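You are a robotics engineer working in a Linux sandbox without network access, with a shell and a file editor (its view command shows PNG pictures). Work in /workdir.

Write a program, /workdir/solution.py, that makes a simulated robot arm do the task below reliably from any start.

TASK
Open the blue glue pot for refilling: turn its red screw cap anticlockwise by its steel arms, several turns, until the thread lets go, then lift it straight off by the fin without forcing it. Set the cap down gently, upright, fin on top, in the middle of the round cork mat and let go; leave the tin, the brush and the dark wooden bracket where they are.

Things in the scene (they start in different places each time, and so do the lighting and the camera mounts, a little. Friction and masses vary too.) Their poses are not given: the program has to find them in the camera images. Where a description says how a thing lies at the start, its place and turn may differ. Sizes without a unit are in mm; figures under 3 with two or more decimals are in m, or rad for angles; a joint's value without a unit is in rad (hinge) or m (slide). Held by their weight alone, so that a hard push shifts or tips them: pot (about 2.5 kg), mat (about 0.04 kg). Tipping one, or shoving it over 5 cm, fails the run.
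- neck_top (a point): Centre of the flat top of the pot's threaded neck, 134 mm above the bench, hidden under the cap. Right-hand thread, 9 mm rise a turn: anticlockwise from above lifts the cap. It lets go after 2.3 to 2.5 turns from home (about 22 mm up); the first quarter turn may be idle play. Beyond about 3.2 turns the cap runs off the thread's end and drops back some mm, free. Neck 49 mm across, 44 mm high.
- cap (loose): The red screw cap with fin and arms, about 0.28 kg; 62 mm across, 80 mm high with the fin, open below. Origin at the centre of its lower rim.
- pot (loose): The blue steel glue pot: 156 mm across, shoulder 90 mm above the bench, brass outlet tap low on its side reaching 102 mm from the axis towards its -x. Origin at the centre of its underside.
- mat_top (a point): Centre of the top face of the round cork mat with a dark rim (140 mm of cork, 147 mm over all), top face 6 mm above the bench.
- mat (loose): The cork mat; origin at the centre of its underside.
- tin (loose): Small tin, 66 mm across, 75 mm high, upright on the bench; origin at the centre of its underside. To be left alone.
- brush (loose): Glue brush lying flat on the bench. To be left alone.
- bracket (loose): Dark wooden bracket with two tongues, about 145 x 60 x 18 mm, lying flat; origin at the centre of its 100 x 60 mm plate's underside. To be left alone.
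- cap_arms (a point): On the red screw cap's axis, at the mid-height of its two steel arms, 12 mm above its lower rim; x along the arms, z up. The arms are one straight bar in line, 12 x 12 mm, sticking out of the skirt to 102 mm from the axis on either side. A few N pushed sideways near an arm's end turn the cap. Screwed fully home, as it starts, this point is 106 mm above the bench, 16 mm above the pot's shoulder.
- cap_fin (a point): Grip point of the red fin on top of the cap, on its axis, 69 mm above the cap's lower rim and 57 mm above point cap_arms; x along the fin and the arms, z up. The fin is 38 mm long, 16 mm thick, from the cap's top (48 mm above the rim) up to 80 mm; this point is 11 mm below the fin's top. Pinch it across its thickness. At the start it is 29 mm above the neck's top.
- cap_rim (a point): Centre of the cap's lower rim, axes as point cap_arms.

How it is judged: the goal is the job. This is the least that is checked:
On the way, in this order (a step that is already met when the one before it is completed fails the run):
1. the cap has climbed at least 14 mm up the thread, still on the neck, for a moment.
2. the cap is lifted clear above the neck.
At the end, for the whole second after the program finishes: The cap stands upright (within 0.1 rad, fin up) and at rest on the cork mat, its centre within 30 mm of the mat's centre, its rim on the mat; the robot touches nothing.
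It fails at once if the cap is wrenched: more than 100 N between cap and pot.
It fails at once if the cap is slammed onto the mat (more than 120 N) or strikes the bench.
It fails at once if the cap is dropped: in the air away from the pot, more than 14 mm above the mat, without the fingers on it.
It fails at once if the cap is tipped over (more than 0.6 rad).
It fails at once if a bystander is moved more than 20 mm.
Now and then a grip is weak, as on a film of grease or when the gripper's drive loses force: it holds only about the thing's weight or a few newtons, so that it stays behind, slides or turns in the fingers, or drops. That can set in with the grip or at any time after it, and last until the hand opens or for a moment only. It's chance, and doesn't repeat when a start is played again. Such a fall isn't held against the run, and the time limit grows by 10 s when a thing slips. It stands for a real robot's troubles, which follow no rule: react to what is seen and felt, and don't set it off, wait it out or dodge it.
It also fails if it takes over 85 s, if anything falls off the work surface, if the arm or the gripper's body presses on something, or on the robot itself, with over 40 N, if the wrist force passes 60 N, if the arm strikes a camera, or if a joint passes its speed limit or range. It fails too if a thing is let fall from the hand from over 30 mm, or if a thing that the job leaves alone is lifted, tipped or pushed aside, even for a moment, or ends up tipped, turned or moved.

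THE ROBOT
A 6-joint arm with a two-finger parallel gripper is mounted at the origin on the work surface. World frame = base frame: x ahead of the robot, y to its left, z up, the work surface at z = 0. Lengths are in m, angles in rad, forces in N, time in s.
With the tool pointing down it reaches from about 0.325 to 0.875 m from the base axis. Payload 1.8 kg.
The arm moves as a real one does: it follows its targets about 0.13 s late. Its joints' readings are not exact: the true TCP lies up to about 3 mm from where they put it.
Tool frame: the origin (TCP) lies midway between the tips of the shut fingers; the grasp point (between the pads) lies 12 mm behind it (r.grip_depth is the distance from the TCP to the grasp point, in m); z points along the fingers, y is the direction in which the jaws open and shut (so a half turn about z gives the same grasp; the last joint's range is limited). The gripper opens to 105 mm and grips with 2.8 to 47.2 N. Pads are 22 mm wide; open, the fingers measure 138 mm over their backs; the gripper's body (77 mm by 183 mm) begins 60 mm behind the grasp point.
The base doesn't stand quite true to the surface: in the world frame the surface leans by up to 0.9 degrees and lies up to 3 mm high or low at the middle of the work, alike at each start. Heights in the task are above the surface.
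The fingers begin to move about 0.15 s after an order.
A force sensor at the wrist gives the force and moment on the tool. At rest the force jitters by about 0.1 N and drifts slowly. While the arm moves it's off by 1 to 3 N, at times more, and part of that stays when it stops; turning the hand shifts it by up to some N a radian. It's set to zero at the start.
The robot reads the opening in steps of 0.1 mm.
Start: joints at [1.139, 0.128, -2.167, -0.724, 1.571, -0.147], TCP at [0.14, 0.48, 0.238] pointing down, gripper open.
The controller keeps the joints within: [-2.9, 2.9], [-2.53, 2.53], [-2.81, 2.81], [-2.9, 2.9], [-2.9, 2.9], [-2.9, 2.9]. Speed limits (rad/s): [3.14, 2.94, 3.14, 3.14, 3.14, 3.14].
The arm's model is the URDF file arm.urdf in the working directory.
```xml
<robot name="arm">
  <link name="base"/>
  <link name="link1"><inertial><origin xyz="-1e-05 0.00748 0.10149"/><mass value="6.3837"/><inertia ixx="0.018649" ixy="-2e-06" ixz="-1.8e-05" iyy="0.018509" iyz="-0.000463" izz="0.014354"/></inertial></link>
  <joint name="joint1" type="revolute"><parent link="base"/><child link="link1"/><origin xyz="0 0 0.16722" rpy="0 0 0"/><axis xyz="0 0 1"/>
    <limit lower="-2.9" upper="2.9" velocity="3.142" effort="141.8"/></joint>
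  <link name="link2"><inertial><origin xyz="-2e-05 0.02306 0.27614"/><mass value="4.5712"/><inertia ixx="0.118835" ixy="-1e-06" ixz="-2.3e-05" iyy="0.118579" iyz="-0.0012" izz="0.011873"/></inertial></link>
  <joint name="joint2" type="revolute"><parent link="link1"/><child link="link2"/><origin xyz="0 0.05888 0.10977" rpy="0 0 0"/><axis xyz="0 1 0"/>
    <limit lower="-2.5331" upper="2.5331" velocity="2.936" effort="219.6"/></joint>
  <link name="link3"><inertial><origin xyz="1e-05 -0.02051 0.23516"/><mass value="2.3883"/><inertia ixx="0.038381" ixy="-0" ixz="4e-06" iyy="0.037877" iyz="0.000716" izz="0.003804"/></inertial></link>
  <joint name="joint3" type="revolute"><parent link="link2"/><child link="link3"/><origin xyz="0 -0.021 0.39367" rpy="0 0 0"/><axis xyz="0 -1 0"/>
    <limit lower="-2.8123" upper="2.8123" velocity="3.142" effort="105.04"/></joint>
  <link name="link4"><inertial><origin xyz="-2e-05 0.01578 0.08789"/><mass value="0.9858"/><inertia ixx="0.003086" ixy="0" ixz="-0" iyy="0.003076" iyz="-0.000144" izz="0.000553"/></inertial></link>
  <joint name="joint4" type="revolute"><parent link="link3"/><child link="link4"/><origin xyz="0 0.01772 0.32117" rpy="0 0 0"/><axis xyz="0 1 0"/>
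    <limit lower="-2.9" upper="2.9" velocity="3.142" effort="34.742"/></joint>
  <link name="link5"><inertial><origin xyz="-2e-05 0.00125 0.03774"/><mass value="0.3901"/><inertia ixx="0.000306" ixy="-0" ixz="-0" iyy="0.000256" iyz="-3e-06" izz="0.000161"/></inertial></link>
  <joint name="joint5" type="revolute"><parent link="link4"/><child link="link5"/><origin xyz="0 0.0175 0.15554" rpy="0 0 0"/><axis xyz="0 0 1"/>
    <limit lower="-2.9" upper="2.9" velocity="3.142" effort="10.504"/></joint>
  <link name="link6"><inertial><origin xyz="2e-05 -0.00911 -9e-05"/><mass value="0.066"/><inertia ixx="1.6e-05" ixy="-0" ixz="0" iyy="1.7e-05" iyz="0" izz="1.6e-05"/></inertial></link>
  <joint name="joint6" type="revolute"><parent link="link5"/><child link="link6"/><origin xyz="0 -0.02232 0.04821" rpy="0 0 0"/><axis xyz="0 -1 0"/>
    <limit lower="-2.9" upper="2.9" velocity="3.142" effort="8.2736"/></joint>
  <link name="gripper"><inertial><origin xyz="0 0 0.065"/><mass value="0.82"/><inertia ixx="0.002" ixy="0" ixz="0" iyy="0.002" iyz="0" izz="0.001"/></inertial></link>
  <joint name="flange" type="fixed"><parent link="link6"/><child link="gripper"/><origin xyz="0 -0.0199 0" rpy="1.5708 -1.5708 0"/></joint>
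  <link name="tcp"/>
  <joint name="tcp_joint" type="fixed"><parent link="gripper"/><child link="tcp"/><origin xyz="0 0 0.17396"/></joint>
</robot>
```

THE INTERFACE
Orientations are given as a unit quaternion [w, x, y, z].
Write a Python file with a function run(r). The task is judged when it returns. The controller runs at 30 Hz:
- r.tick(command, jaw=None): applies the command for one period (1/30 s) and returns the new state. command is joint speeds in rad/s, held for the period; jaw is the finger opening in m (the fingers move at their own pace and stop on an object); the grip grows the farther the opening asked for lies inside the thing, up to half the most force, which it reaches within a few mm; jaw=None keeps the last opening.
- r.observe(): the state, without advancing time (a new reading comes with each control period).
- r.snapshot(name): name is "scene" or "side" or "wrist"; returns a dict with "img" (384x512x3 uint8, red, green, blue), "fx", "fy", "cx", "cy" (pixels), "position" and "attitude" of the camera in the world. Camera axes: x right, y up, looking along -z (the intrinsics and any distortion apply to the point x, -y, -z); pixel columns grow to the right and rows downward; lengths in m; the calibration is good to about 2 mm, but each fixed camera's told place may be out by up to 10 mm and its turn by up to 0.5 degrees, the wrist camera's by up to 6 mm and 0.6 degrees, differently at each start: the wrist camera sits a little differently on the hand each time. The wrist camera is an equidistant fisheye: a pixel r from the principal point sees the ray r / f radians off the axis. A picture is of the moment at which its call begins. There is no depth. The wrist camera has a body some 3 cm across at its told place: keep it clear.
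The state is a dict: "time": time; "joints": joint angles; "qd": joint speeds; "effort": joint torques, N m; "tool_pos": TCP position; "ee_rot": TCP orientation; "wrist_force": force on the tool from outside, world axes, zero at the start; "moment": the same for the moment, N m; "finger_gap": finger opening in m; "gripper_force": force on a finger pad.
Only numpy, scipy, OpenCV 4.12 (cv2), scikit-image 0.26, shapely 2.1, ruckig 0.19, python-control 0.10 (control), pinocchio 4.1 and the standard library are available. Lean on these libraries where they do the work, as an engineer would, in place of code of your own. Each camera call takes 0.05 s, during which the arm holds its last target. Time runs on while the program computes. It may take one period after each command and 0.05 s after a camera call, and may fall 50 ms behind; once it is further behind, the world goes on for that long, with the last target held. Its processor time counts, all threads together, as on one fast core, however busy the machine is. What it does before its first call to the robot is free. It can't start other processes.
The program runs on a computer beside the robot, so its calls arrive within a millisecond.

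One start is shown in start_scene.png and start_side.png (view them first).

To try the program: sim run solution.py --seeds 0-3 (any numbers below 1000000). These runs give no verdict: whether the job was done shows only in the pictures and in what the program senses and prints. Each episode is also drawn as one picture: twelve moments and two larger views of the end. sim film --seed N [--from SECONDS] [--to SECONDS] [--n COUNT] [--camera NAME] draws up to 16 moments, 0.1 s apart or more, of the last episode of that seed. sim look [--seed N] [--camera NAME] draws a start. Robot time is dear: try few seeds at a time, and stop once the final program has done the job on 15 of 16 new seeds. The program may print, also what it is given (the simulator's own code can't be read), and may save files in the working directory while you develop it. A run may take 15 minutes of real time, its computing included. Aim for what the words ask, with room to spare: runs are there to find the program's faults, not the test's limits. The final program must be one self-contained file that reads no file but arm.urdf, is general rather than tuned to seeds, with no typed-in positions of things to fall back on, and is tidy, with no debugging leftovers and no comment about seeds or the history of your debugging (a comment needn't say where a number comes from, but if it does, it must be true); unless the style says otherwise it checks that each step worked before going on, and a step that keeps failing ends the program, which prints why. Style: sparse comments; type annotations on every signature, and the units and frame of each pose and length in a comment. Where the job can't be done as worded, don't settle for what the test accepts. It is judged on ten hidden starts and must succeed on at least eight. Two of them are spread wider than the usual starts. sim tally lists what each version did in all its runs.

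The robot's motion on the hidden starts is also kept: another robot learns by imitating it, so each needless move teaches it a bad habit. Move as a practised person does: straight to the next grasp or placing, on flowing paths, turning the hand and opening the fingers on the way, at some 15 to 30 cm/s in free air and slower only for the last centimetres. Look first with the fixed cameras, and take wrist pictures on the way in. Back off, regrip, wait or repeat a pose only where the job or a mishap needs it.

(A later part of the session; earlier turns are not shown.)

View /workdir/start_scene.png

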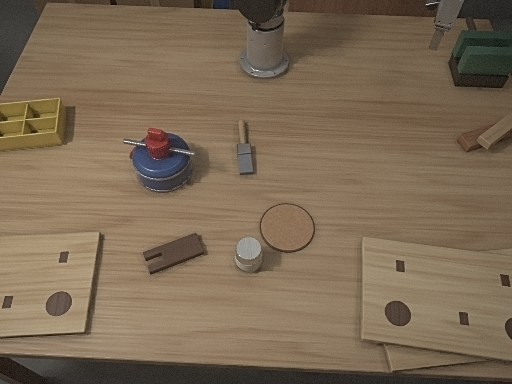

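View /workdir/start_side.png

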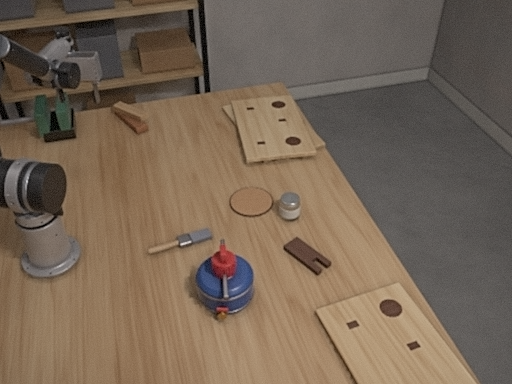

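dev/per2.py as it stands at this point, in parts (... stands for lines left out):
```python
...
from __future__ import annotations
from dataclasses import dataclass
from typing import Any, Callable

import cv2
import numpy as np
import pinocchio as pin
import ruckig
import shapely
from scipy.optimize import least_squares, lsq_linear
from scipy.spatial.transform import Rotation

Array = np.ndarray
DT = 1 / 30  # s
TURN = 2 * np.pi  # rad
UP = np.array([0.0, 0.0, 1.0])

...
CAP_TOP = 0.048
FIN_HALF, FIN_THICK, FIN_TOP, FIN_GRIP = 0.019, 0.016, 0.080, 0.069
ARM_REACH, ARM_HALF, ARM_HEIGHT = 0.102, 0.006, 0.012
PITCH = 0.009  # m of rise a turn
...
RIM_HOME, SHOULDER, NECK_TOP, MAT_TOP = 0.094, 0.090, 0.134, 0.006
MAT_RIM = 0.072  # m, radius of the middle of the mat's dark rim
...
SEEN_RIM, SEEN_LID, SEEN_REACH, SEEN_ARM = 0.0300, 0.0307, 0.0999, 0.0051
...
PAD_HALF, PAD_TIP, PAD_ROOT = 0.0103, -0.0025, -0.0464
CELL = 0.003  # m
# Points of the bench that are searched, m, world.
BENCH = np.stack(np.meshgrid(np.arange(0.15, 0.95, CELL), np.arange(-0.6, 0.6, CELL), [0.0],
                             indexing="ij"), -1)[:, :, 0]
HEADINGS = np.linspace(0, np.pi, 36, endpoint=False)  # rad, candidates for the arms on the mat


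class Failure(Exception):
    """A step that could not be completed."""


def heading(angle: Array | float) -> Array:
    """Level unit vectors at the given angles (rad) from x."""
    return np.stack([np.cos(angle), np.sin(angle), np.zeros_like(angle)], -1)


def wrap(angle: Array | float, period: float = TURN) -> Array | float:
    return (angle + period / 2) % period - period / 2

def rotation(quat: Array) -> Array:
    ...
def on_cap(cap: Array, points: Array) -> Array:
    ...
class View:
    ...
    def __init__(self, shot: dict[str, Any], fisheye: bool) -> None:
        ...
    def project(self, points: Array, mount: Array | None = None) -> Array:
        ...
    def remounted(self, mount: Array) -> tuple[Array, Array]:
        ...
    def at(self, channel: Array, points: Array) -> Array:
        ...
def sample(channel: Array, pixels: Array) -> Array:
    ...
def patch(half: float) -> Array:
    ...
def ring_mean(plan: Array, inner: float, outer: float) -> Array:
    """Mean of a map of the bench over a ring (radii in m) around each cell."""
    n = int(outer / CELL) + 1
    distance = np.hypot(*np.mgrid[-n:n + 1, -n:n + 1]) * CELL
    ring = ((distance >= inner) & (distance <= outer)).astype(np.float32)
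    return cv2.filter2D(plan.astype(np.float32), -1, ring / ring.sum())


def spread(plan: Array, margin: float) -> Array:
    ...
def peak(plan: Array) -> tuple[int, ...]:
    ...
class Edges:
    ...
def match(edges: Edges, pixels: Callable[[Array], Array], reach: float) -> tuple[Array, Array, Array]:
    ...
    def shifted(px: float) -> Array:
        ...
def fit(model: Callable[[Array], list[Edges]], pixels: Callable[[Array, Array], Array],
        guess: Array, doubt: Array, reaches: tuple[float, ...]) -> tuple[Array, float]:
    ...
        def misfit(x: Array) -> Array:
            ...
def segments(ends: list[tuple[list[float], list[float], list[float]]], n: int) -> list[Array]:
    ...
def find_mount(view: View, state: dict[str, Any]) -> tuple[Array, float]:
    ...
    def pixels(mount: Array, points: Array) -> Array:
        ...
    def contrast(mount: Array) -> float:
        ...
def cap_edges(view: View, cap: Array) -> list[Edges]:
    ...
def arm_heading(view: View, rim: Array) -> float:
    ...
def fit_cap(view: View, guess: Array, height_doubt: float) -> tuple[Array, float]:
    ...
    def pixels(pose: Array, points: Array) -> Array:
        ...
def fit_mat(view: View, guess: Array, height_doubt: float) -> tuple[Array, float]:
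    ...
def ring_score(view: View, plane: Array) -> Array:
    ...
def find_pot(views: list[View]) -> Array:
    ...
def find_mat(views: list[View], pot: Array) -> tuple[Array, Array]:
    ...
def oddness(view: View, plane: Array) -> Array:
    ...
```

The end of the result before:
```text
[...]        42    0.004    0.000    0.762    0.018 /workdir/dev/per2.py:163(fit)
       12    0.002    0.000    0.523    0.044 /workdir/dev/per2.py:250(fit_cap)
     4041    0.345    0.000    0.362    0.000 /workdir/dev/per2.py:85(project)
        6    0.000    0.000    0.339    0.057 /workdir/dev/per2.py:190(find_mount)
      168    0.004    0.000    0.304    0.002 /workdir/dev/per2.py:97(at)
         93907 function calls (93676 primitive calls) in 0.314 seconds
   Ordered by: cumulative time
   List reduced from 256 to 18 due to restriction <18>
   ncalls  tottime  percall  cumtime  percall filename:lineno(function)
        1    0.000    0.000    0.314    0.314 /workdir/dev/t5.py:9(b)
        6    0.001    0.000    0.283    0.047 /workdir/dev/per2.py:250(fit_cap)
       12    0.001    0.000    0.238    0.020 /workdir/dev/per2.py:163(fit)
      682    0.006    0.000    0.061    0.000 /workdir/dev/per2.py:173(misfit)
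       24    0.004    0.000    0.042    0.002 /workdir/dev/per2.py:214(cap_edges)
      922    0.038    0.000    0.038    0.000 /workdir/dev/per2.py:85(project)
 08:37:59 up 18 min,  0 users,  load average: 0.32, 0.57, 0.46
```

```bash
cd /workdir; python3 - <<'E'
s=open('dev/per2.py').read()
s=s.replace("from scipy.spatial.transform","from scipy.signal import fftconvolve\nfrom scipy.spatial.transform")
s=s.replace('cv2.filter2D(plan.astype(np.float32), -1, ring / ring.sum())','fftconvolve(plan.astype(np.float32), ring / ring.sum(), "same")')
s=s.replace('''

class Failure''','''
# The manner of working.
TURNS = 2.8  # between the thread letting go and its end
ORBIT = 0.080  # m from the cap's axis to the pushing fingertips
LEAD = 0.27  # rad by which a pushed arm runs ahead of the fingers' middle
RUN_UP = 0.25  # rad that the fingers travel before they meet the arm
LEAN = 0.35  # rad of outward lean, which keeps the gripper's long side above the fin
HOVER = FIN_TOP + 0.018  # m from the cap's rim up to fingertips that pass over it
JAW_OPEN = 0.046  # m
SPEED, ACCEL = 0.27, 0.8  # m/s and m/s^2 in free air
NEAREST = 0.38  # m from the base axis, for paths in free air
FORCE_LIMIT = 22.0  # N
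TRIES = 4


class Failure''',1)
s=s.replace('''

def heading(''','''

class Blocked(Failure):
    """The hand met more force than the step should take."""


class Slipped(Failure):
    """The cap is no longer held as it was gripped."""


def heading(''',1)
s+='''

# ---------------------------------------------------------------- moving
# A hand pose is [x, y, z of the TCP (m, world), heading of the tool's x, lean about it (rad)].

@dataclass
class Stroke:
    """One movement: an offset of the hand pose over a progress of 0 to 1. Overlapping strokes add."""

    start: float  # s on the arm's clock
    timing: ruckig.Trajectory
    offset: Callable[[float], Array]

    @property
    def end(self) -> float:
        return self.start + self.timing.duration

    def at(self, clock: float) -> Array:
        return self.offset(self.timing.at_time(np.clip(clock - self.start, 0, self.timing.duration))[0][0])


class Arm:
    """Plays strokes on the robot while watching the wrist force and the grip."""

    def __init__(self, r: Any) -> None:
        self.r = r
        self.model = pin.buildModelFromUrdf("arm.urdf")
        self.data, self.frame = self.model.createData(), self.model.getFrameId("tcp")
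        self.state = r.observe()
        self.joints = np.array(self.state["joints"])  # rad, as commanded
        rot = rotation(self.state["ee_rot"])
        self.origin = np.r_[self.tcp, np.arctan2(rot[1, 0], rot[0, 0]), 0.0]  # hand pose under the strokes
        self.strokes: list[Stroke] = []
        self.clock, self.owed = 0.0, 0.0  # s
        self.jaw: float | None = None  # m
        self.holding = False
        self.mount = np.zeros(6)  # m and rad, wrist camera's frame

    @property
    def tcp(self) -> Array:
        return np.array(self.state["tool_pos"])

    @property
    def force(self) -> Array:
        return np.array(self.state["wrist_force"])

    @property
    def goal(self) -> Array:
        """The hand pose once every stroke is over."""
        return self.origin + sum(stroke.offset(1.0) for stroke in self.strokes)

    @property
    def end(self) -> float:
        return max([self.clock] + [stroke.end for stroke in self.strokes])

    def follow(self, offset: Callable[[float], Array], length: float, speed: float, accel: float,
               start: float = 0.0) -> Stroke:
        """Adds a stroke of the given length (m), to begin now or at start (s)."""
        length = max(length, 1e-4)
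        limits = ruckig.InputParameter(1)
        limits.current_position, limits.target_position = [0.0], [1.0]
        limits.max_velocity, limits.max_acceleration = [speed / length], [accel / length]
        limits.max_jerk = [10 * accel / length]
        timing = ruckig.Trajectory(1)
        ruckig.Ruckig(1).calculate(limits, timing)
        self.strokes.append(Stroke(max(start, self.clock), timing, offset))
        return self.strokes[-1]

    def move(self, goal: Array, speed: float = SPEED, start: float = 0.0) -> Stroke:
        """Adds a straight stroke that ends the motion at a hand pose, bowed if it would near the base."""
        here = self.goal
        step = goal - here
        line = np.linspace(here[:2], goal[:2], 21)
        reach = np.linalg.norm(line, axis=1)
        bow = np.r_[line[10] / reach[10] * (min(NEAREST, reach[0], reach[-1]) - reach.min()).clip(0), 0, 0, 0]
        length = max(np.hypot(np.linalg.norm(step[:3]), 2.5 * np.linalg.norm(bow)), 0.16 * np.abs(step[3:]).max())
        return self.follow(lambda s: s * step + 4 * s * (1 - s) * bow, length, speed, ACCEL, start)

    def move_to_height(self, z: float, speed: float = SPEED, start: float = 0.0) -> Stroke:
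        """Adds a vertical stroke to a TCP height (m), which also stands the hand upright."""
        goal = self.goal
        return self.move(np.r_[goal[:2], z, goal[3], 0.0], speed, start)

    def halt(self, relax: bool = False) -> None:
        """Drops every stroke; relax also takes the target back to where the hand really is."""
        self.origin = self.origin + sum(stroke.at(self.clock) for stroke in self.strokes)
        self.strokes = []
        if relax:
            self.origin[:3] = self.tcp

    def solve(self, pose: Array) -> Array:
        """Joint angles (rad) for a hand pose; at a joint's limit the attitude gives way first."""
        rot = pin.rpy.rpyToMatrix(np.pi + pose[4], 0.0, pose[3])
        weight, limit = np.r_[1, 1, 1, 0.05, 0.05, 0.05], self.model.upperPositionLimit - 0.05
        q = self.joints.copy()
        for _ in range(2):
            jacobian = pin.computeFrameJacobian(self.model, self.data, q, self.frame, pin.LOCAL_WORLD_ALIGNED)
            tool = pin.updateFramePlacement(self.model, self.data, self.frame)
            error = np.r_[pose[:3] - tool.translation, pin.log3(rot @ tool.rotation.T)]
            q += lsq_linear(weight[:, None] * jacobian, weight * error, (-limit - q, limit - q), "bvls").x
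        return q

    def step(self) -> None:
        self.clock, self.owed = self.clock + DT + self.owed, 0.0
        pose = self.origin + sum(stroke.at(self.clock) for stroke in self.strokes)
        speeds = (self.solve(pose) - self.joints) / DT
        speeds /= max(1.0, np.max(np.abs(speeds) / (0.8 * self.model.velocityLimit)))
        self.state = self.r.tick(speeds, self.jaw)
        self.joints += speeds * DT
        if self.holding and self.state["finger_gap"] < FIN_THICK / 2:
            self.holding = False
            self.halt()
            raise Slipped("the cap left the fingers")
        if np.linalg.norm(self.force) > FORCE_LIMIT and self.strokes:
            self.halt(relax=True)
            raise Blocked(f"the hand met {np.linalg.norm(self.force):.0f} N")

    def play(self, until: float, stop: Callable[[], bool] = lambda: False) -> bool:
        """Runs to a clock time (s); tells whether stop came true first."""
        while self.clock < until:
            self.step()
            if stop():
                return True
        return False

    def look(self) -> tuple[View, Array]:
        """A wrist picture and the TCP (m) at that moment; the ticks around it make up for its pause."""
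        self.owed = 0.025
        self.step()
        view = View(self.r.snapshot("wrist"), fisheye=True)
        view.pos, view.rot = view.remounted(self.mount)
        self.owed = 0.025
        return view, self.tcp


# ---------------------------------------------------------------- the job

class Job:
    def __init__(self, r: Any) -> None:
        self.arm = Arm(r)
        views = self.fixed_views()
        self.arm.mount, agreement = find_mount(View(r.snapshot("wrist"), fisheye=True), r.observe())
        if agreement < 0.6:
            print("the pads are unclear in the wrist picture; using the camera's told pose")
            self.arm.mount = np.zeros(6)
        self.cap = find_pot(views)  # cap pose
        self.home = self.cap[:3].copy()  # m, the rim's centre when screwed down
        self.mat, self.clutter = find_mat(views, self.cap)  # m, centre of the top face
        self.grip = FIN_GRIP - r.grip_depth  # m from the cap's rim up to the TCP when it is gripped

    def fixed_views(self) -> list[View]:
        return [View(self.arm.r.snapshot(name), fisheye=False) for name in ("scene", "side")]

    @property
    def bench(self) -> float:
        """Height of the bench at the pot, m."""
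        return self.home[2] - RIM_HOME

    def on_neck(self) -> bool:
        return np.linalg.norm(self.cap[:2] - self.home[:2]) < 0.012 and self.cap[2] < self.bench + NECK_TOP

    def see_cap(self) -> bool:
        """Updates the cap's pose from a wrist picture, if that shows it upright near where it was."""
        cap, agreement = fit_cap(self.arm.look()[0], self.cap, 0.01)
        if agreement > 0.55:
            self.cap = cap
        return agreement > 0.55

    def hand_heading(self, angle: float, place: Array) -> float:
        """The least turn that lines the hand up with a heading (rad) at a place (m), within the wrist's range."""
        now = self.arm.goal[3]
        best = now + wrap(angle - now, np.pi)
        twist = best - np.arctan2(place[1], place[0])
        return best - np.pi * np.sign(twist) * (abs(twist) > 2.3)

    def unscrew(self, turns: float, from_home: bool = False) -> None:
        """Pushes one arm round with the shut fingers, the hand facing away from the base throughout."""
        arm, facing = self.arm, np.arctan2(self.cap[1], self.cap[0])
        toward_hand = np.arctan2(*(arm.goal[:2] - self.cap[:2])[::-1]) + LEAD + RUN_UP
        self.cap[3] = toward_hand + wrap(self.cap[3] - toward_hand, np.pi)

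        def circle(swept: float) -> Array:
            angle = self.cap[3] - LEAD - RUN_UP + swept
            rise = 0.002 + 0.9 * PITCH * swept / TURN
            return np.r_[self.cap[:3] + ORBIT * heading(angle) + rise * UP, facing, -LEAN * np.sin(angle - facing)]

        arm.jaw = 0.0
        travel = arm.move(np.r_[circle(0)[:2], self.cap[2] + HOVER, facing, 0.0])
        arm.play(travel.end - 0.45)
        if not any(self.see_cap() for _ in range(TRIES)):
            raise Failure("the wrist camera does not show the cap")
        arm.move(np.r_[circle(0)[:2], arm.goal[2:]])
        descent = arm.move(circle(0), 0.2)
        arm.play(descent.start + 0.35)
        self.see_cap()
        arm.move(circle(0))
        if from_home:
            self.home = self.cap[:3].copy()

        sweep, entry = RUN_UP + turns * TURN, circle(0)
        path = CubicSpline(np.linspace(0, 1, 200), [circle(a) - entry for a in np.linspace(0, sweep, 200)])
        orbit = arm.follow(path, sweep * ORBIT, 0.2, 0.25, arm.end - 0.15)
        arm.play(orbit.end - 0.15)
        self.cap += [0, 0, min(turns, 2.6) * PITCH if from_home else 0, turns * TURN]

    def reach_over_fin(self) -> bool:
        """Rises and swings over the fin, opening on the way; tells whether the cap is seen there."""
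        arm = self.arm
        rise = arm.move_to_height(max(arm.goal[2], self.cap[2] + HOVER))
        swing = arm.move(np.r_[self.cap[:2], arm.goal[2], self.hand_heading(self.cap[3], self.cap), 0.0],
                         start=rise.end - 0.42)
        arm.play(rise.end - 0.35)
        arm.jaw = JAW_OPEN
        arm.play(swing.end - 0.1)
        return any(self.see_cap() for _ in range(TRIES))

    def pinch(self) -> None:
        arm = self.arm
        arm.move(np.r_[self.cap[:2], arm.goal[2], self.hand_heading(self.cap[3], self.cap), 0.0])
        arm.play(arm.move_to_height(self.cap[2] + self.grip, 0.12).end - 0.08)
        arm.jaw = 0.0
        arm.play(arm.clock + 1.0, lambda: arm.state["finger_gap"] < FIN_THICK + 0.003 and arm.state["gripper_force"] > 10)
        arm.play(arm.clock + 0.05)
        if abs(arm.state["finger_gap"] - FIN_THICK) > 0.005:
            raise Slipped("the fingers did not close on the fin")
        arm.holding = True

    def check_hold(self, view: View, tcp: Array) -> None:
        expected = np.r_[tcp - self.grip * UP, self.arm.goal[3]]
        cap, agreement = fit_cap(view, expected, 0.01)
        self.held = (cap - expected, agreement)

    def lift(self) -> bool:
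        """Lifts straight up until the rim is over the neck; False if the thread still holds."""
        arm, rest = self.arm, self.arm.force[2]
        clear = self.bench + NECK_TOP + self.grip  # m, TCP height with the rim level with the neck's top
        start = arm.tcp[2]
        stroke = arm.move_to_height(clear + 0.025, 0.06 if self.on_neck() else SPEED)

        def caught() -> bool:
            return rest - arm.force[2] > 9

        for height in (start + 0.010, clear + 0.007):
            arm.play(stroke.end + 0.3, lambda: caught() or arm.tcp[2] > height)
            if caught():
                arm.halt(relax=True)
                return False
            if height < clear:
                self.check_hold(*arm.look())
        return True

    def place(self) -> None:
        """Carries the cap to the mat, its arms turned clear of the neighbours, and lowers it until it stands."""
        arm = self.arm
        options = np.array([self.hand_heading(a, self.mat) for a in np.r_[arm.goal[3], HEADINGS]])
        clutter = np.interp(options, HEADINGS, self.clutter, period=np.pi)
        facing = options[np.argmin(clutter + np.abs(options - arm.goal[3]))]
        carry = arm.move(np.r_[self.mat[:2], arm.goal[2], facing, 0.0])
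        arm.play(carry.end - 0.45)
        view, tcp = arm.look()
        mat, agreement = fit_mat(view, np.r_[self.mat[:2], self.bench + MAT_TOP], 0.004)
        self.mat = mat if agreement > 0.35 else np.r_[self.mat[:2], self.bench + MAT_TOP]
        arm.move(np.r_[self.mat[:2], arm.goal[2:]])
        landing = self.mat[2] + self.grip  # m, TCP height
        descent = arm.move_to_height(landing + 0.014, 0.22)
        arm.play(descent.start + 0.3)
        self.check_hold(*arm.look())
        creep = arm.move_to_height(landing - 0.015, 0.025, descent.end - 0.15)
        forces = []
        arm.play(descent.end - 0.1)

        def landed() -> bool:
            forces.append(arm.force[2])
            return len(forces) > 3 and forces[-1] - np.median(forces) > 3.5

        arm.play(creep.end, landed)
        arm.halt(relax=True)
        self.cap = np.r_[arm.tcp - self.grip * UP, facing]

    def let_go(self) -> None:
        arm = self.arm
        arm.holding, arm.jaw = False, JAW_OPEN
        arm.play(arm.clock + 1.0, lambda: arm.state["finger_gap"] > FIN_THICK + 0.008)

    def do(self) -> None:
        arm = self.arm
        self.unscrew(TURNS, from_home=True)
        if not self.reach_over_fin():
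            raise Failure("the cap is not seen")
        self.pinch()
        if not self.lift():
            raise Failure("thread holds")
        self.place()
        self.let_go()
        arm.play(arm.move_to_height(self.cap[2] + HOVER + 0.02).end)
        self.see_cap()


def run(r: Any) -> None:
    cv2.setNumThreads(0)
    try:
        Job(r).do()
    except Failure as failure:
        print(f"gave up: {failure}")
'''
s=s.replace("from scipy.optimize","from scipy.interpolate import CubicSpline\nfrom scipy.optimize")
open('solution.py','w').write(s)
E
cat > dev/tail.py <<'E'


# ---- development logging
import pickle as _pk, time as _tm
np.set_printoptions(precision=1, suppress=True, linewidth=200)
_run = run
_L = dict(states=[], shots=[], events=[])
class _Spy:
    def __init__(s, r): s.r = r; s.grip_depth = r.grip_depth; s.t = 0
    def observe(s): return s.r.observe()
    def tick(s, c, jaw=None):
        st = s.r.tick(c, jaw); s.t = st['time']; _L['states'].append((np.array(c), jaw, st)); return st
    def snapshot(s, n):
        st = _L['states'][-1][2] if _L['states'] else s.r.observe()
        x = s.r.snapshot(n); _L['shots'].append((n, x, st)); return x
def _now(): return round(_L['states'][-1][2]['time'], 2) if _L['states'] else 0
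def _wrapfit(name):
    f = globals()[name]
    def g(v, guess, *a):
        x, k = f(v, guess, *a)
        if v.fisheye: print(_now(), name, 'guess', guess[:3]*1e3, np.degrees(guess[3:]), '->d', (x-guess)[:3]*1e3, np.degrees((x-guess)[3:]), round(k, 2)); _L['events'].append((_now(), name, x, k))
        return x, k
    globals()[name] = g
_wrapfit('fit_cap'); _wrapfit('fit_mat')
def _wrapm(name):
    f = getattr(Job, name)
    def g(self, *a, **k):
        _L['job'] = dict(home=self.home, mount=self.arm.mount); n = len(_L['states']); _L['events'].append((_now(), name))
        try: return f(self, *a, **k)
        finally:
            S = [s[2] for s in _L['states'][n:]] or [self.arm.state]
            print(_now(), 'end', name, 'maxF', round(max(np.linalg.norm(s['wrist_force']) for s in S), 1), 'tcp', self.arm.tcp*1e3, 'gap', round(S[-1]['finger_gap']*1e3, 1), 'gf', round(S[-1]['gripper_force'], 1))
    setattr(Job, name, g)
for _n in ('unscrew', 'reach_over_fin', 'pinch', 'lift', 'place', 'let_go', 'recover', 'stand_up'):
    if hasattr(Job, _n): _wrapm(_n)
def run(r):
    try: _run(_Spy(r))
    finally:
        nm = 'data/r_%d.pkl' % (_tm.time()*1000 % 1e9); print(nm); _pk.dump(_L, open(nm, 'wb'))
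E
cat > dev/go.sh <<'E'
cat solution.py $2 dev/tail.py > dev/logged.py; sim run dev/logged.py --seeds $1
E
sh dev/go.sh 0-1
```

```text
seed 0: ran (13.87 s, 0.12 s of it while the program computed)
  peaks (forces smoothed over 0.04 s; joint_speed as a share of its limit): {'wrist_N': 1.51, 'joint_speed': 0.58}
  printed:
    1.94 fit_cap guess [576.4 195.4  94. ] [176.7] ->d [ 5.8  1.  -9.1] [1.5] 0.82
    2.36 fit_cap guess [582.2 196.4  84.9] [178.3] ->d [-0.1  0.6  1.8] [-0.3] 0.74
    10.61 end unscrew maxF 6.6 tcp [588.  275.4 112.5] gap 0.5 gf 0.1
    12.28 fit_cap guess [582.  197.  110.1] [1185.9] ->d [ 2.3 -0.8 -8.9] [-0.8] 0.43
    12.36 fit_cap guess [582.  197.  110.1] [1185.9] ->d [ 2.3 -0.9 -2.4] [-0.7] 0.34
    12.44 fit_cap guess [582.  197.  110.1] [1185.9] ->d [ 2.5 -0.6 -1.4] [-0.7] 0.33
    12.53 fit_cap guess [582.  197.  110.1] [1185.9] ->d [ 2.5 -0.6 -4.5] [-1.] 0.32
    12.53 end reach_over_fin maxF 5.1 tcp [581.3 200.7 209.8] gap 46.0 gf 0.0
    gave up: the cap is not seen
    data/r_224790993.pkl
seed 1: ran (14.79 s, 0.14 s of it while the program computed)
  peaks (forces smoothed over 0.04 s; joint_speed as a share of its limit): {'wrist_N': 1.5, 'joint_speed': 0.46}
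  printed:
    3.16 fit_cap guess [ 467.  -270.5   94. ] [160.8] ->d [-7.1  6.6 -6.7] [1.7] 0.76
    3.58 fit_cap guess [ 459.9 -263.9   87.3] [162.5] ->d [0.3 0.5 2.4] [-0.] 0.8
    11.79 end unscrew maxF 7.0 tcp [ 486.4 -191.5  114.8] gap 0.5 gf 0.2
    13.19 fit_cap guess [ 460.1 -263.5  113.2] [1170.5] ->d [ 5.8 -6.1 -1.7] [4.] 0.46
    13.28 fit_cap guess [ 460.1 -263.5  113.2] [1170.5] ->d [ 5.7 -5.6 -2.5] [3.8] 0.47
    13.36 fit_cap guess [ 460.1 -263.5  113.2] [1170.5] ->d [ 5.6 -5.7 -1.9] [3.9] 0.48
    13.44 fit_cap guess [ 460.1 -263.5  113.2] [1170.5] ->d [ 5.6 -6.1 -1.3] [3.6] 0.45
    13.44 end reach_over_fin maxF 6.8 tcp [ 461.1 -260.8  214. ] gap 46.0 gf 0.0
    gave up: the cap is not seen
    data/r_224791261.pkl
seed 0 drawn, picture: /workdir/pics/film_18_0.png
seed 1 drawn, picture: /workdir/pics/film_18_1.png
2 run
```

```bash
cd /workdir; cat > dev/show.py <<'E'
import sys;sys.path.insert(0,'.')
from solution import *
import pickle
rows=[]
for f in sys.argv[1:]:
    L=pickle.load(open(f,'rb'));I=[]
    for n,s,st in L['shots'][3:]:
        if n!='wrist':I.append(s['img'][...,::-1].copy());continue
        v=View(s,True);v.pos,v.rot=v.remounted(L['job']['mount']);im=s['img'][...,::-1].copy();im=cv2.resize(im,None,fx=2,fy=2)
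        for e in L['events']:
            if len(e)==4 and abs(e[0]-st['time'])<.02:
                P=np.concatenate([on_cap(e[2],E.points) for E in cap_edges(v,e[2])]) if e[1]=='fit_cap' else e[2]+MAT_RIM*heading(np.linspace(0,TURN,50))
                for p in v.project(P):cv2.circle(im,tuple((p*2+.5).round().astype(int).tolist()),1,(0,255,0),-1)
        im=im[130:130+576,170:170+768];im=cv2.resize(im,(640,480),interpolation=cv2.INTER_AREA);cv2.putText(im,'%.2f'%st['time'],(5,20),0,.7,(255,255,255));I.append(im)
    rows+=[cv2.resize(i,(640,480)) for i in I][-9:]
while len(rows)%3:rows.append(rows[0]*0)
cv2.imwrite('m.png',np.vstack([np.hstack(rows[i:i+3]) for i in range(0,len(rows),3)]))
E
python3 dev/show.py data/r_224790993.pkl data/r_224791261.pkl
cat > dev/tr.py <<'E'
import sys,pickle,numpy as np
np.set_printoptions(precision=1,suppress=True,linewidth=200)
L=pickle.load(open(sys.argv[1],'rb'));a,b,k=map(float,sys.argv[2:5]);h=L['job']['home']
for c,j,s in [x for x in L['states'] if a<=x[2]['time']<=b][::int(k)]:
    p=(s['tool_pos']-h)*1e3;print('%.2f'%s['time'],p,'r %.1f'%np.hypot(*p[:2]),s['wrist_force'],'gap %.1f gf %.1f'%(s['finger_gap']*1e3,s['gripper_force']))
E
python3 dev/tr.py data/r_224791261.pkl 3 14 4
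```

View /workdir/m.png

View /workdir/pics/film_18_1.png

```text
3.02 [-55.9 180.1 111.2] r 188.6 [-3.6  0.   0.1] gap 0.5 gf 0.0
3.16 [-51.8 143.4 109.2] r 152.5 [-3.3  0.2 -0. ] gap 0.5 gf 0.0
3.34 [-48.6  94.7 105.9] r 106.4 [-4.9  0.7 -0.7] gap 0.5 gf 0.0
3.48 [-50.1  69.6  99.9] r 85.8 [-4.3  1.1 -0. ] gap 0.5 gf 0.0
3.66 [-50.2  54.8  75.8] r 74.3 [-4.6  1.2 -0.4] gap 0.5 gf 0.0
3.79 [-52.2  52.   49.1] r 73.7 [-3.8  1.6  0.4] gap 0.5 gf 0.0
3.92 [-52.6  52.4  24.1] r 74.3 [-5.   1.6 -1.1] gap 0.5 gf 0.0
4.06 [-53.7  53.4   7.8] r 75.8 [-3.9  2.1 -0.6] gap 0.5 gf 0.0
4.19 [-54.5  54.4   4.9] r 77.0 [-4.2  1.4  0.5] gap 0.5 gf 0.0
4.33 [-57.8  54.    3.2] r 79.1 [-4.2  2.1  0.2] gap 0.5 gf 0.0
4.46 [-64.5  45.3   2.2] r 78.8 [-4.5  1.8  0.1] gap 0.5 gf 0.0
4.59 [-72.   32.5   2.6] r 79.0 [-4.2  1.1  0.7] gap 0.5 gf 0.1
4.72 [-79.6  16.4   1.1] r 81.3 [-4.4  1.5  0.3] gap 0.5 gf 0.1
4.86 [-79.2  -7.7   2.1] r 79.5 [-4.6  2.2 -0.9] gap 0.5 gf 0.2
4.99 [-70.4 -34.6   6.9] r 78.5 [-5.6  0.6  0.2] gap 0.5 gf 0.2
5.12 [-55.  -56.7   8.3] r 79.0 [-4.9  0.5 -0.3] gap 0.5 gf 0.2
5.26 [-36.5 -74.9   8. ] r 83.3 [-5.9  1.3 -2.4] gap 0.5 gf 0.2
5.39 [-12.2 -83.1   8.2] r 84.0 [-6.   0.1 -1.3] gap 0.5 gf 0.2
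5.53 [ 12.1 -80.1   6.4] r 81.0 [-4.8  0.5  0.2] gap 0.5 gf 0.2
5.66 [ 36.3 -70.3   6.6] r 79.1 [-4.6  0.6 -0.3] gap 0.5 gf 0.2
5.79 [ 55.9 -52.9   6.8] r 76.9 [-4.9  1.1 -0.4] gap 0.5 gf 0.3
5.92 [ 69.8 -30.4   7.8] r 76.1 [-5.5  1.8 -1.1] gap 0.5 gf 0.2
6.06 [78.2 -6.1  9.4] r 78.4 [-3.2  0.6  2.2] gap 0.5 gf 0.2
6.19 [73.1 21.2  5.4] r 76.2 [-3.7  3.   0.3] gap 0.5 gf 0.2
6.33 [61.2 45.   5.9] r 75.9 [-4.   1.9 -0.1] gap 0.5 gf 0.2
6.46 [42.5 63.2  7. ] r 76.1 [-3.3  2.  -0.1] gap 0.5 gf 0.2
6.59 [19.4 75.4  8.2] r 77.9 [-3.5  2.5  0.4] gap 0.5 gf 0.2
6.72 [-5.5 80.3  8.9] r 80.5 [-3.7  1.4  1.1] gap 0.5 gf 0.2
6.86 [-30.7  73.9   9.4] r 80.0 [-3.3  3.4  0.4] gap 0.5 gf 0.2
6.99 [-52.7  59.3   9.4] r 79.3 [-4.1  2.   0.2] gap 0.5 gf 0.2
7.12 [-67.2  36.9  11.5] r 76.7 [-3.7  1.6  2.7] gap 0.5 gf 0.1
7.26 [-79.4  15.3   9.2] r 80.9 [-4.8  1.5 -0.4] gap 0.5 gf 0.4
7.39 [-78.4 -12.   11.4] r 79.3 [-5.7  0.7 -1.4] gap 0.5 gf 0.2
7.53 [-68.5 -38.6  15.8] r 78.6 [-6.   0.4 -1. ] gap 0.5 gf 0.1
7.66 [-52.3 -59.3  16.1] r 79.0 [-6.7  2.2  0.2] gap 0.5 gf 0.9
7.79 [-33.1 -76.7  16. ] r 83.5 [-6.6 -0.2 -0.3] gap 0.5 gf 0.2
7.92 [ -8.5 -83.2  15.9] r 83.7 [-5.8 -0.3  0.3] gap 0.5 gf 0.2
8.06 [ 15.9 -79.1  14.4] r 80.7 [-6.6  2.4 -0.3] gap 0.5 gf 0.3
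8.19 [ 39.5 -68.1  14.6] r 78.7 [-5.2  1.8 -1.1] gap 0.5 gf 0.2
8.32 [ 58.2 -49.7  14.8] r 76.5 [-5.7  1.3  0.2] gap 0.5 gf 0.3
8.46 [ 71.6 -26.9  16.5] r 76.5 [-4.6  1.2 -0.3] gap 0.5 gf 0.2
8.59 [77.9 -1.9 16.5] r 78.0 [-4.1  1.9  0.6] gap 0.5 gf 0.3
8.72 [71.8 25.1 13.4] r 76.0 [-3.5  1.8 -0.1] gap 0.5 gf 0.2
8.86 [58.8 48.1 14.2] r 76.0 [-3.6  1.2  1.3] gap 0.5 gf 0.2
8.99 [39.1 65.3 15.2] r 76.1 [-3.3  1.8  0.2] gap 0.5 gf 0.3
9.12 [15.8 77.1 16.3] r 78.7 [-3.6  3.   1.1] gap 0.5 gf 0.2
9.26 [-9.4 80.  17.1] r 80.5 [-3.2  2.9  0.9] gap 0.5 gf 0.2
9.39 [-34.3  72.2  17.5] r 79.9 [-4.4  2.3 -0.4] gap 0.5 gf 0.2
9.53 [-55.6  56.5  17.6] r 79.2 [-4.8  2.2 -0.1] gap 0.5 gf 0.2
9.66 [-69.6  33.8  19.5] r 77.3 [-3.9  0.7  0.8] gap 0.5 gf 0.2
9.79 [-79.8  11.3  17.5] r 80.6 [-4.7  0.9  1.1] gap 0.5 gf 0.3
9.93 [-77.2 -16.4  21.1] r 78.9 [-5.4  1.3 -1. ] gap 0.5 gf 0.2
10.06 [-66.5 -42.   24.1] r 78.7 [-4.6  1.6 -0.2] gap 0.5 gf 0.2
10.19 [-49.6 -62.   24. ] r 79.4 [-4.6  2.4  0. ] gap 0.5 gf 0.2
10.32 [-29.4 -78.2  24.1] r 83.6 [-4.6 -0.2 -0.3] gap 0.5 gf 0.2
10.46 [ -5.  -82.9  23.5] r 83.1 [-5.   0.4  0.1] gap 0.5 gf 0.2
10.59 [ 19.6 -78.   22.4] r 80.4 [-4.4  0.3 -0.7] gap 0.5 gf 0.2
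10.72 [ 42.6 -65.7  22.6] r 78.3 [-5.4  0.4 -0.7] gap 0.5 gf 0.3
10.86 [ 60.4 -46.4  22.9] r 76.2 [-5.6  1.3  0.9] gap 0.5 gf 0.4
10.99 [ 73.4 -23.5  25.2] r 77.1 [-4.1  0.4  0.8] gap 0.5 gf 0.3
11.12 [77.4  2.3 23.7] r 77.4 [-3.8  1.   0.5] gap 0.5 gf 0.5
11.26 [70.6 28.4 21.4] r 76.1 [-3.2  2.5  0.9] gap 0.5 gf 0.2
11.39 [59.6 47.8 22.8] r 76.4 [-3.2  1.8  0.1] gap 0.5 gf 0.2
11.53 [46.7 60.4 23.7] r 76.4 [-3.6  1.4  0.1] gap 0.5 gf 0.2
11.66 [34.9 67.7 24.2] r 76.2 [-4.   1.1  0.6] gap 0.5 gf 0.2
11.79 [26.2 71.9 25.1] r 76.6 [-3.7  2.   0.4] gap 0.5 gf 0.2
11.93 [22.  74.9 25.7] r 78.1 [-3.5  1.7  0.7] gap 0.5 gf 0.2
12.06 [23.  78.9 29.9] r 82.2 [-3.4  2.8  0.4] gap 0.5 gf 0.0
12.19 [23.6 82.4 45.3] r 85.7 [-4.5  3.   0.6] gap 0.5 gf 0.0
12.32 [20.3 83.8 71.6] r 86.2 [-3.7  1.3 -0.7] gap 0.5 gf 0.0
12.46 [ 20.1  79.9 102.3] r 82.4 [-4.4  2.1  1.6] gap 4.7 gf 0.0
12.59 [ 18.1  70.4 119.5] r 72.7 [-4.   3.   0.9] gap 27.3 gf 0.0
12.72 [ 14.   56.3 122.7] r 58.0 [-5.3  1.5  0.9] gap 44.4 gf 0.0
12.86 [ 10.   39.9 125.3] r 41.1 [-4.9  3.2 -0.2] gap 45.9 gf 0.0
12.99 [  5.9  23.8 125.6] r 24.5 [-3.9  2.5  0.4] gap 46.0 gf 0.0
13.12 [  2.6  11.8 125.2] r 12.1 [-4.   4.6  0.6] gap 46.0 gf 0.0
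13.36 [  0.9   4.2 124.9] r 4.3 [-3.9  4.4  0.2] gap 46.0 gf 0.0
```

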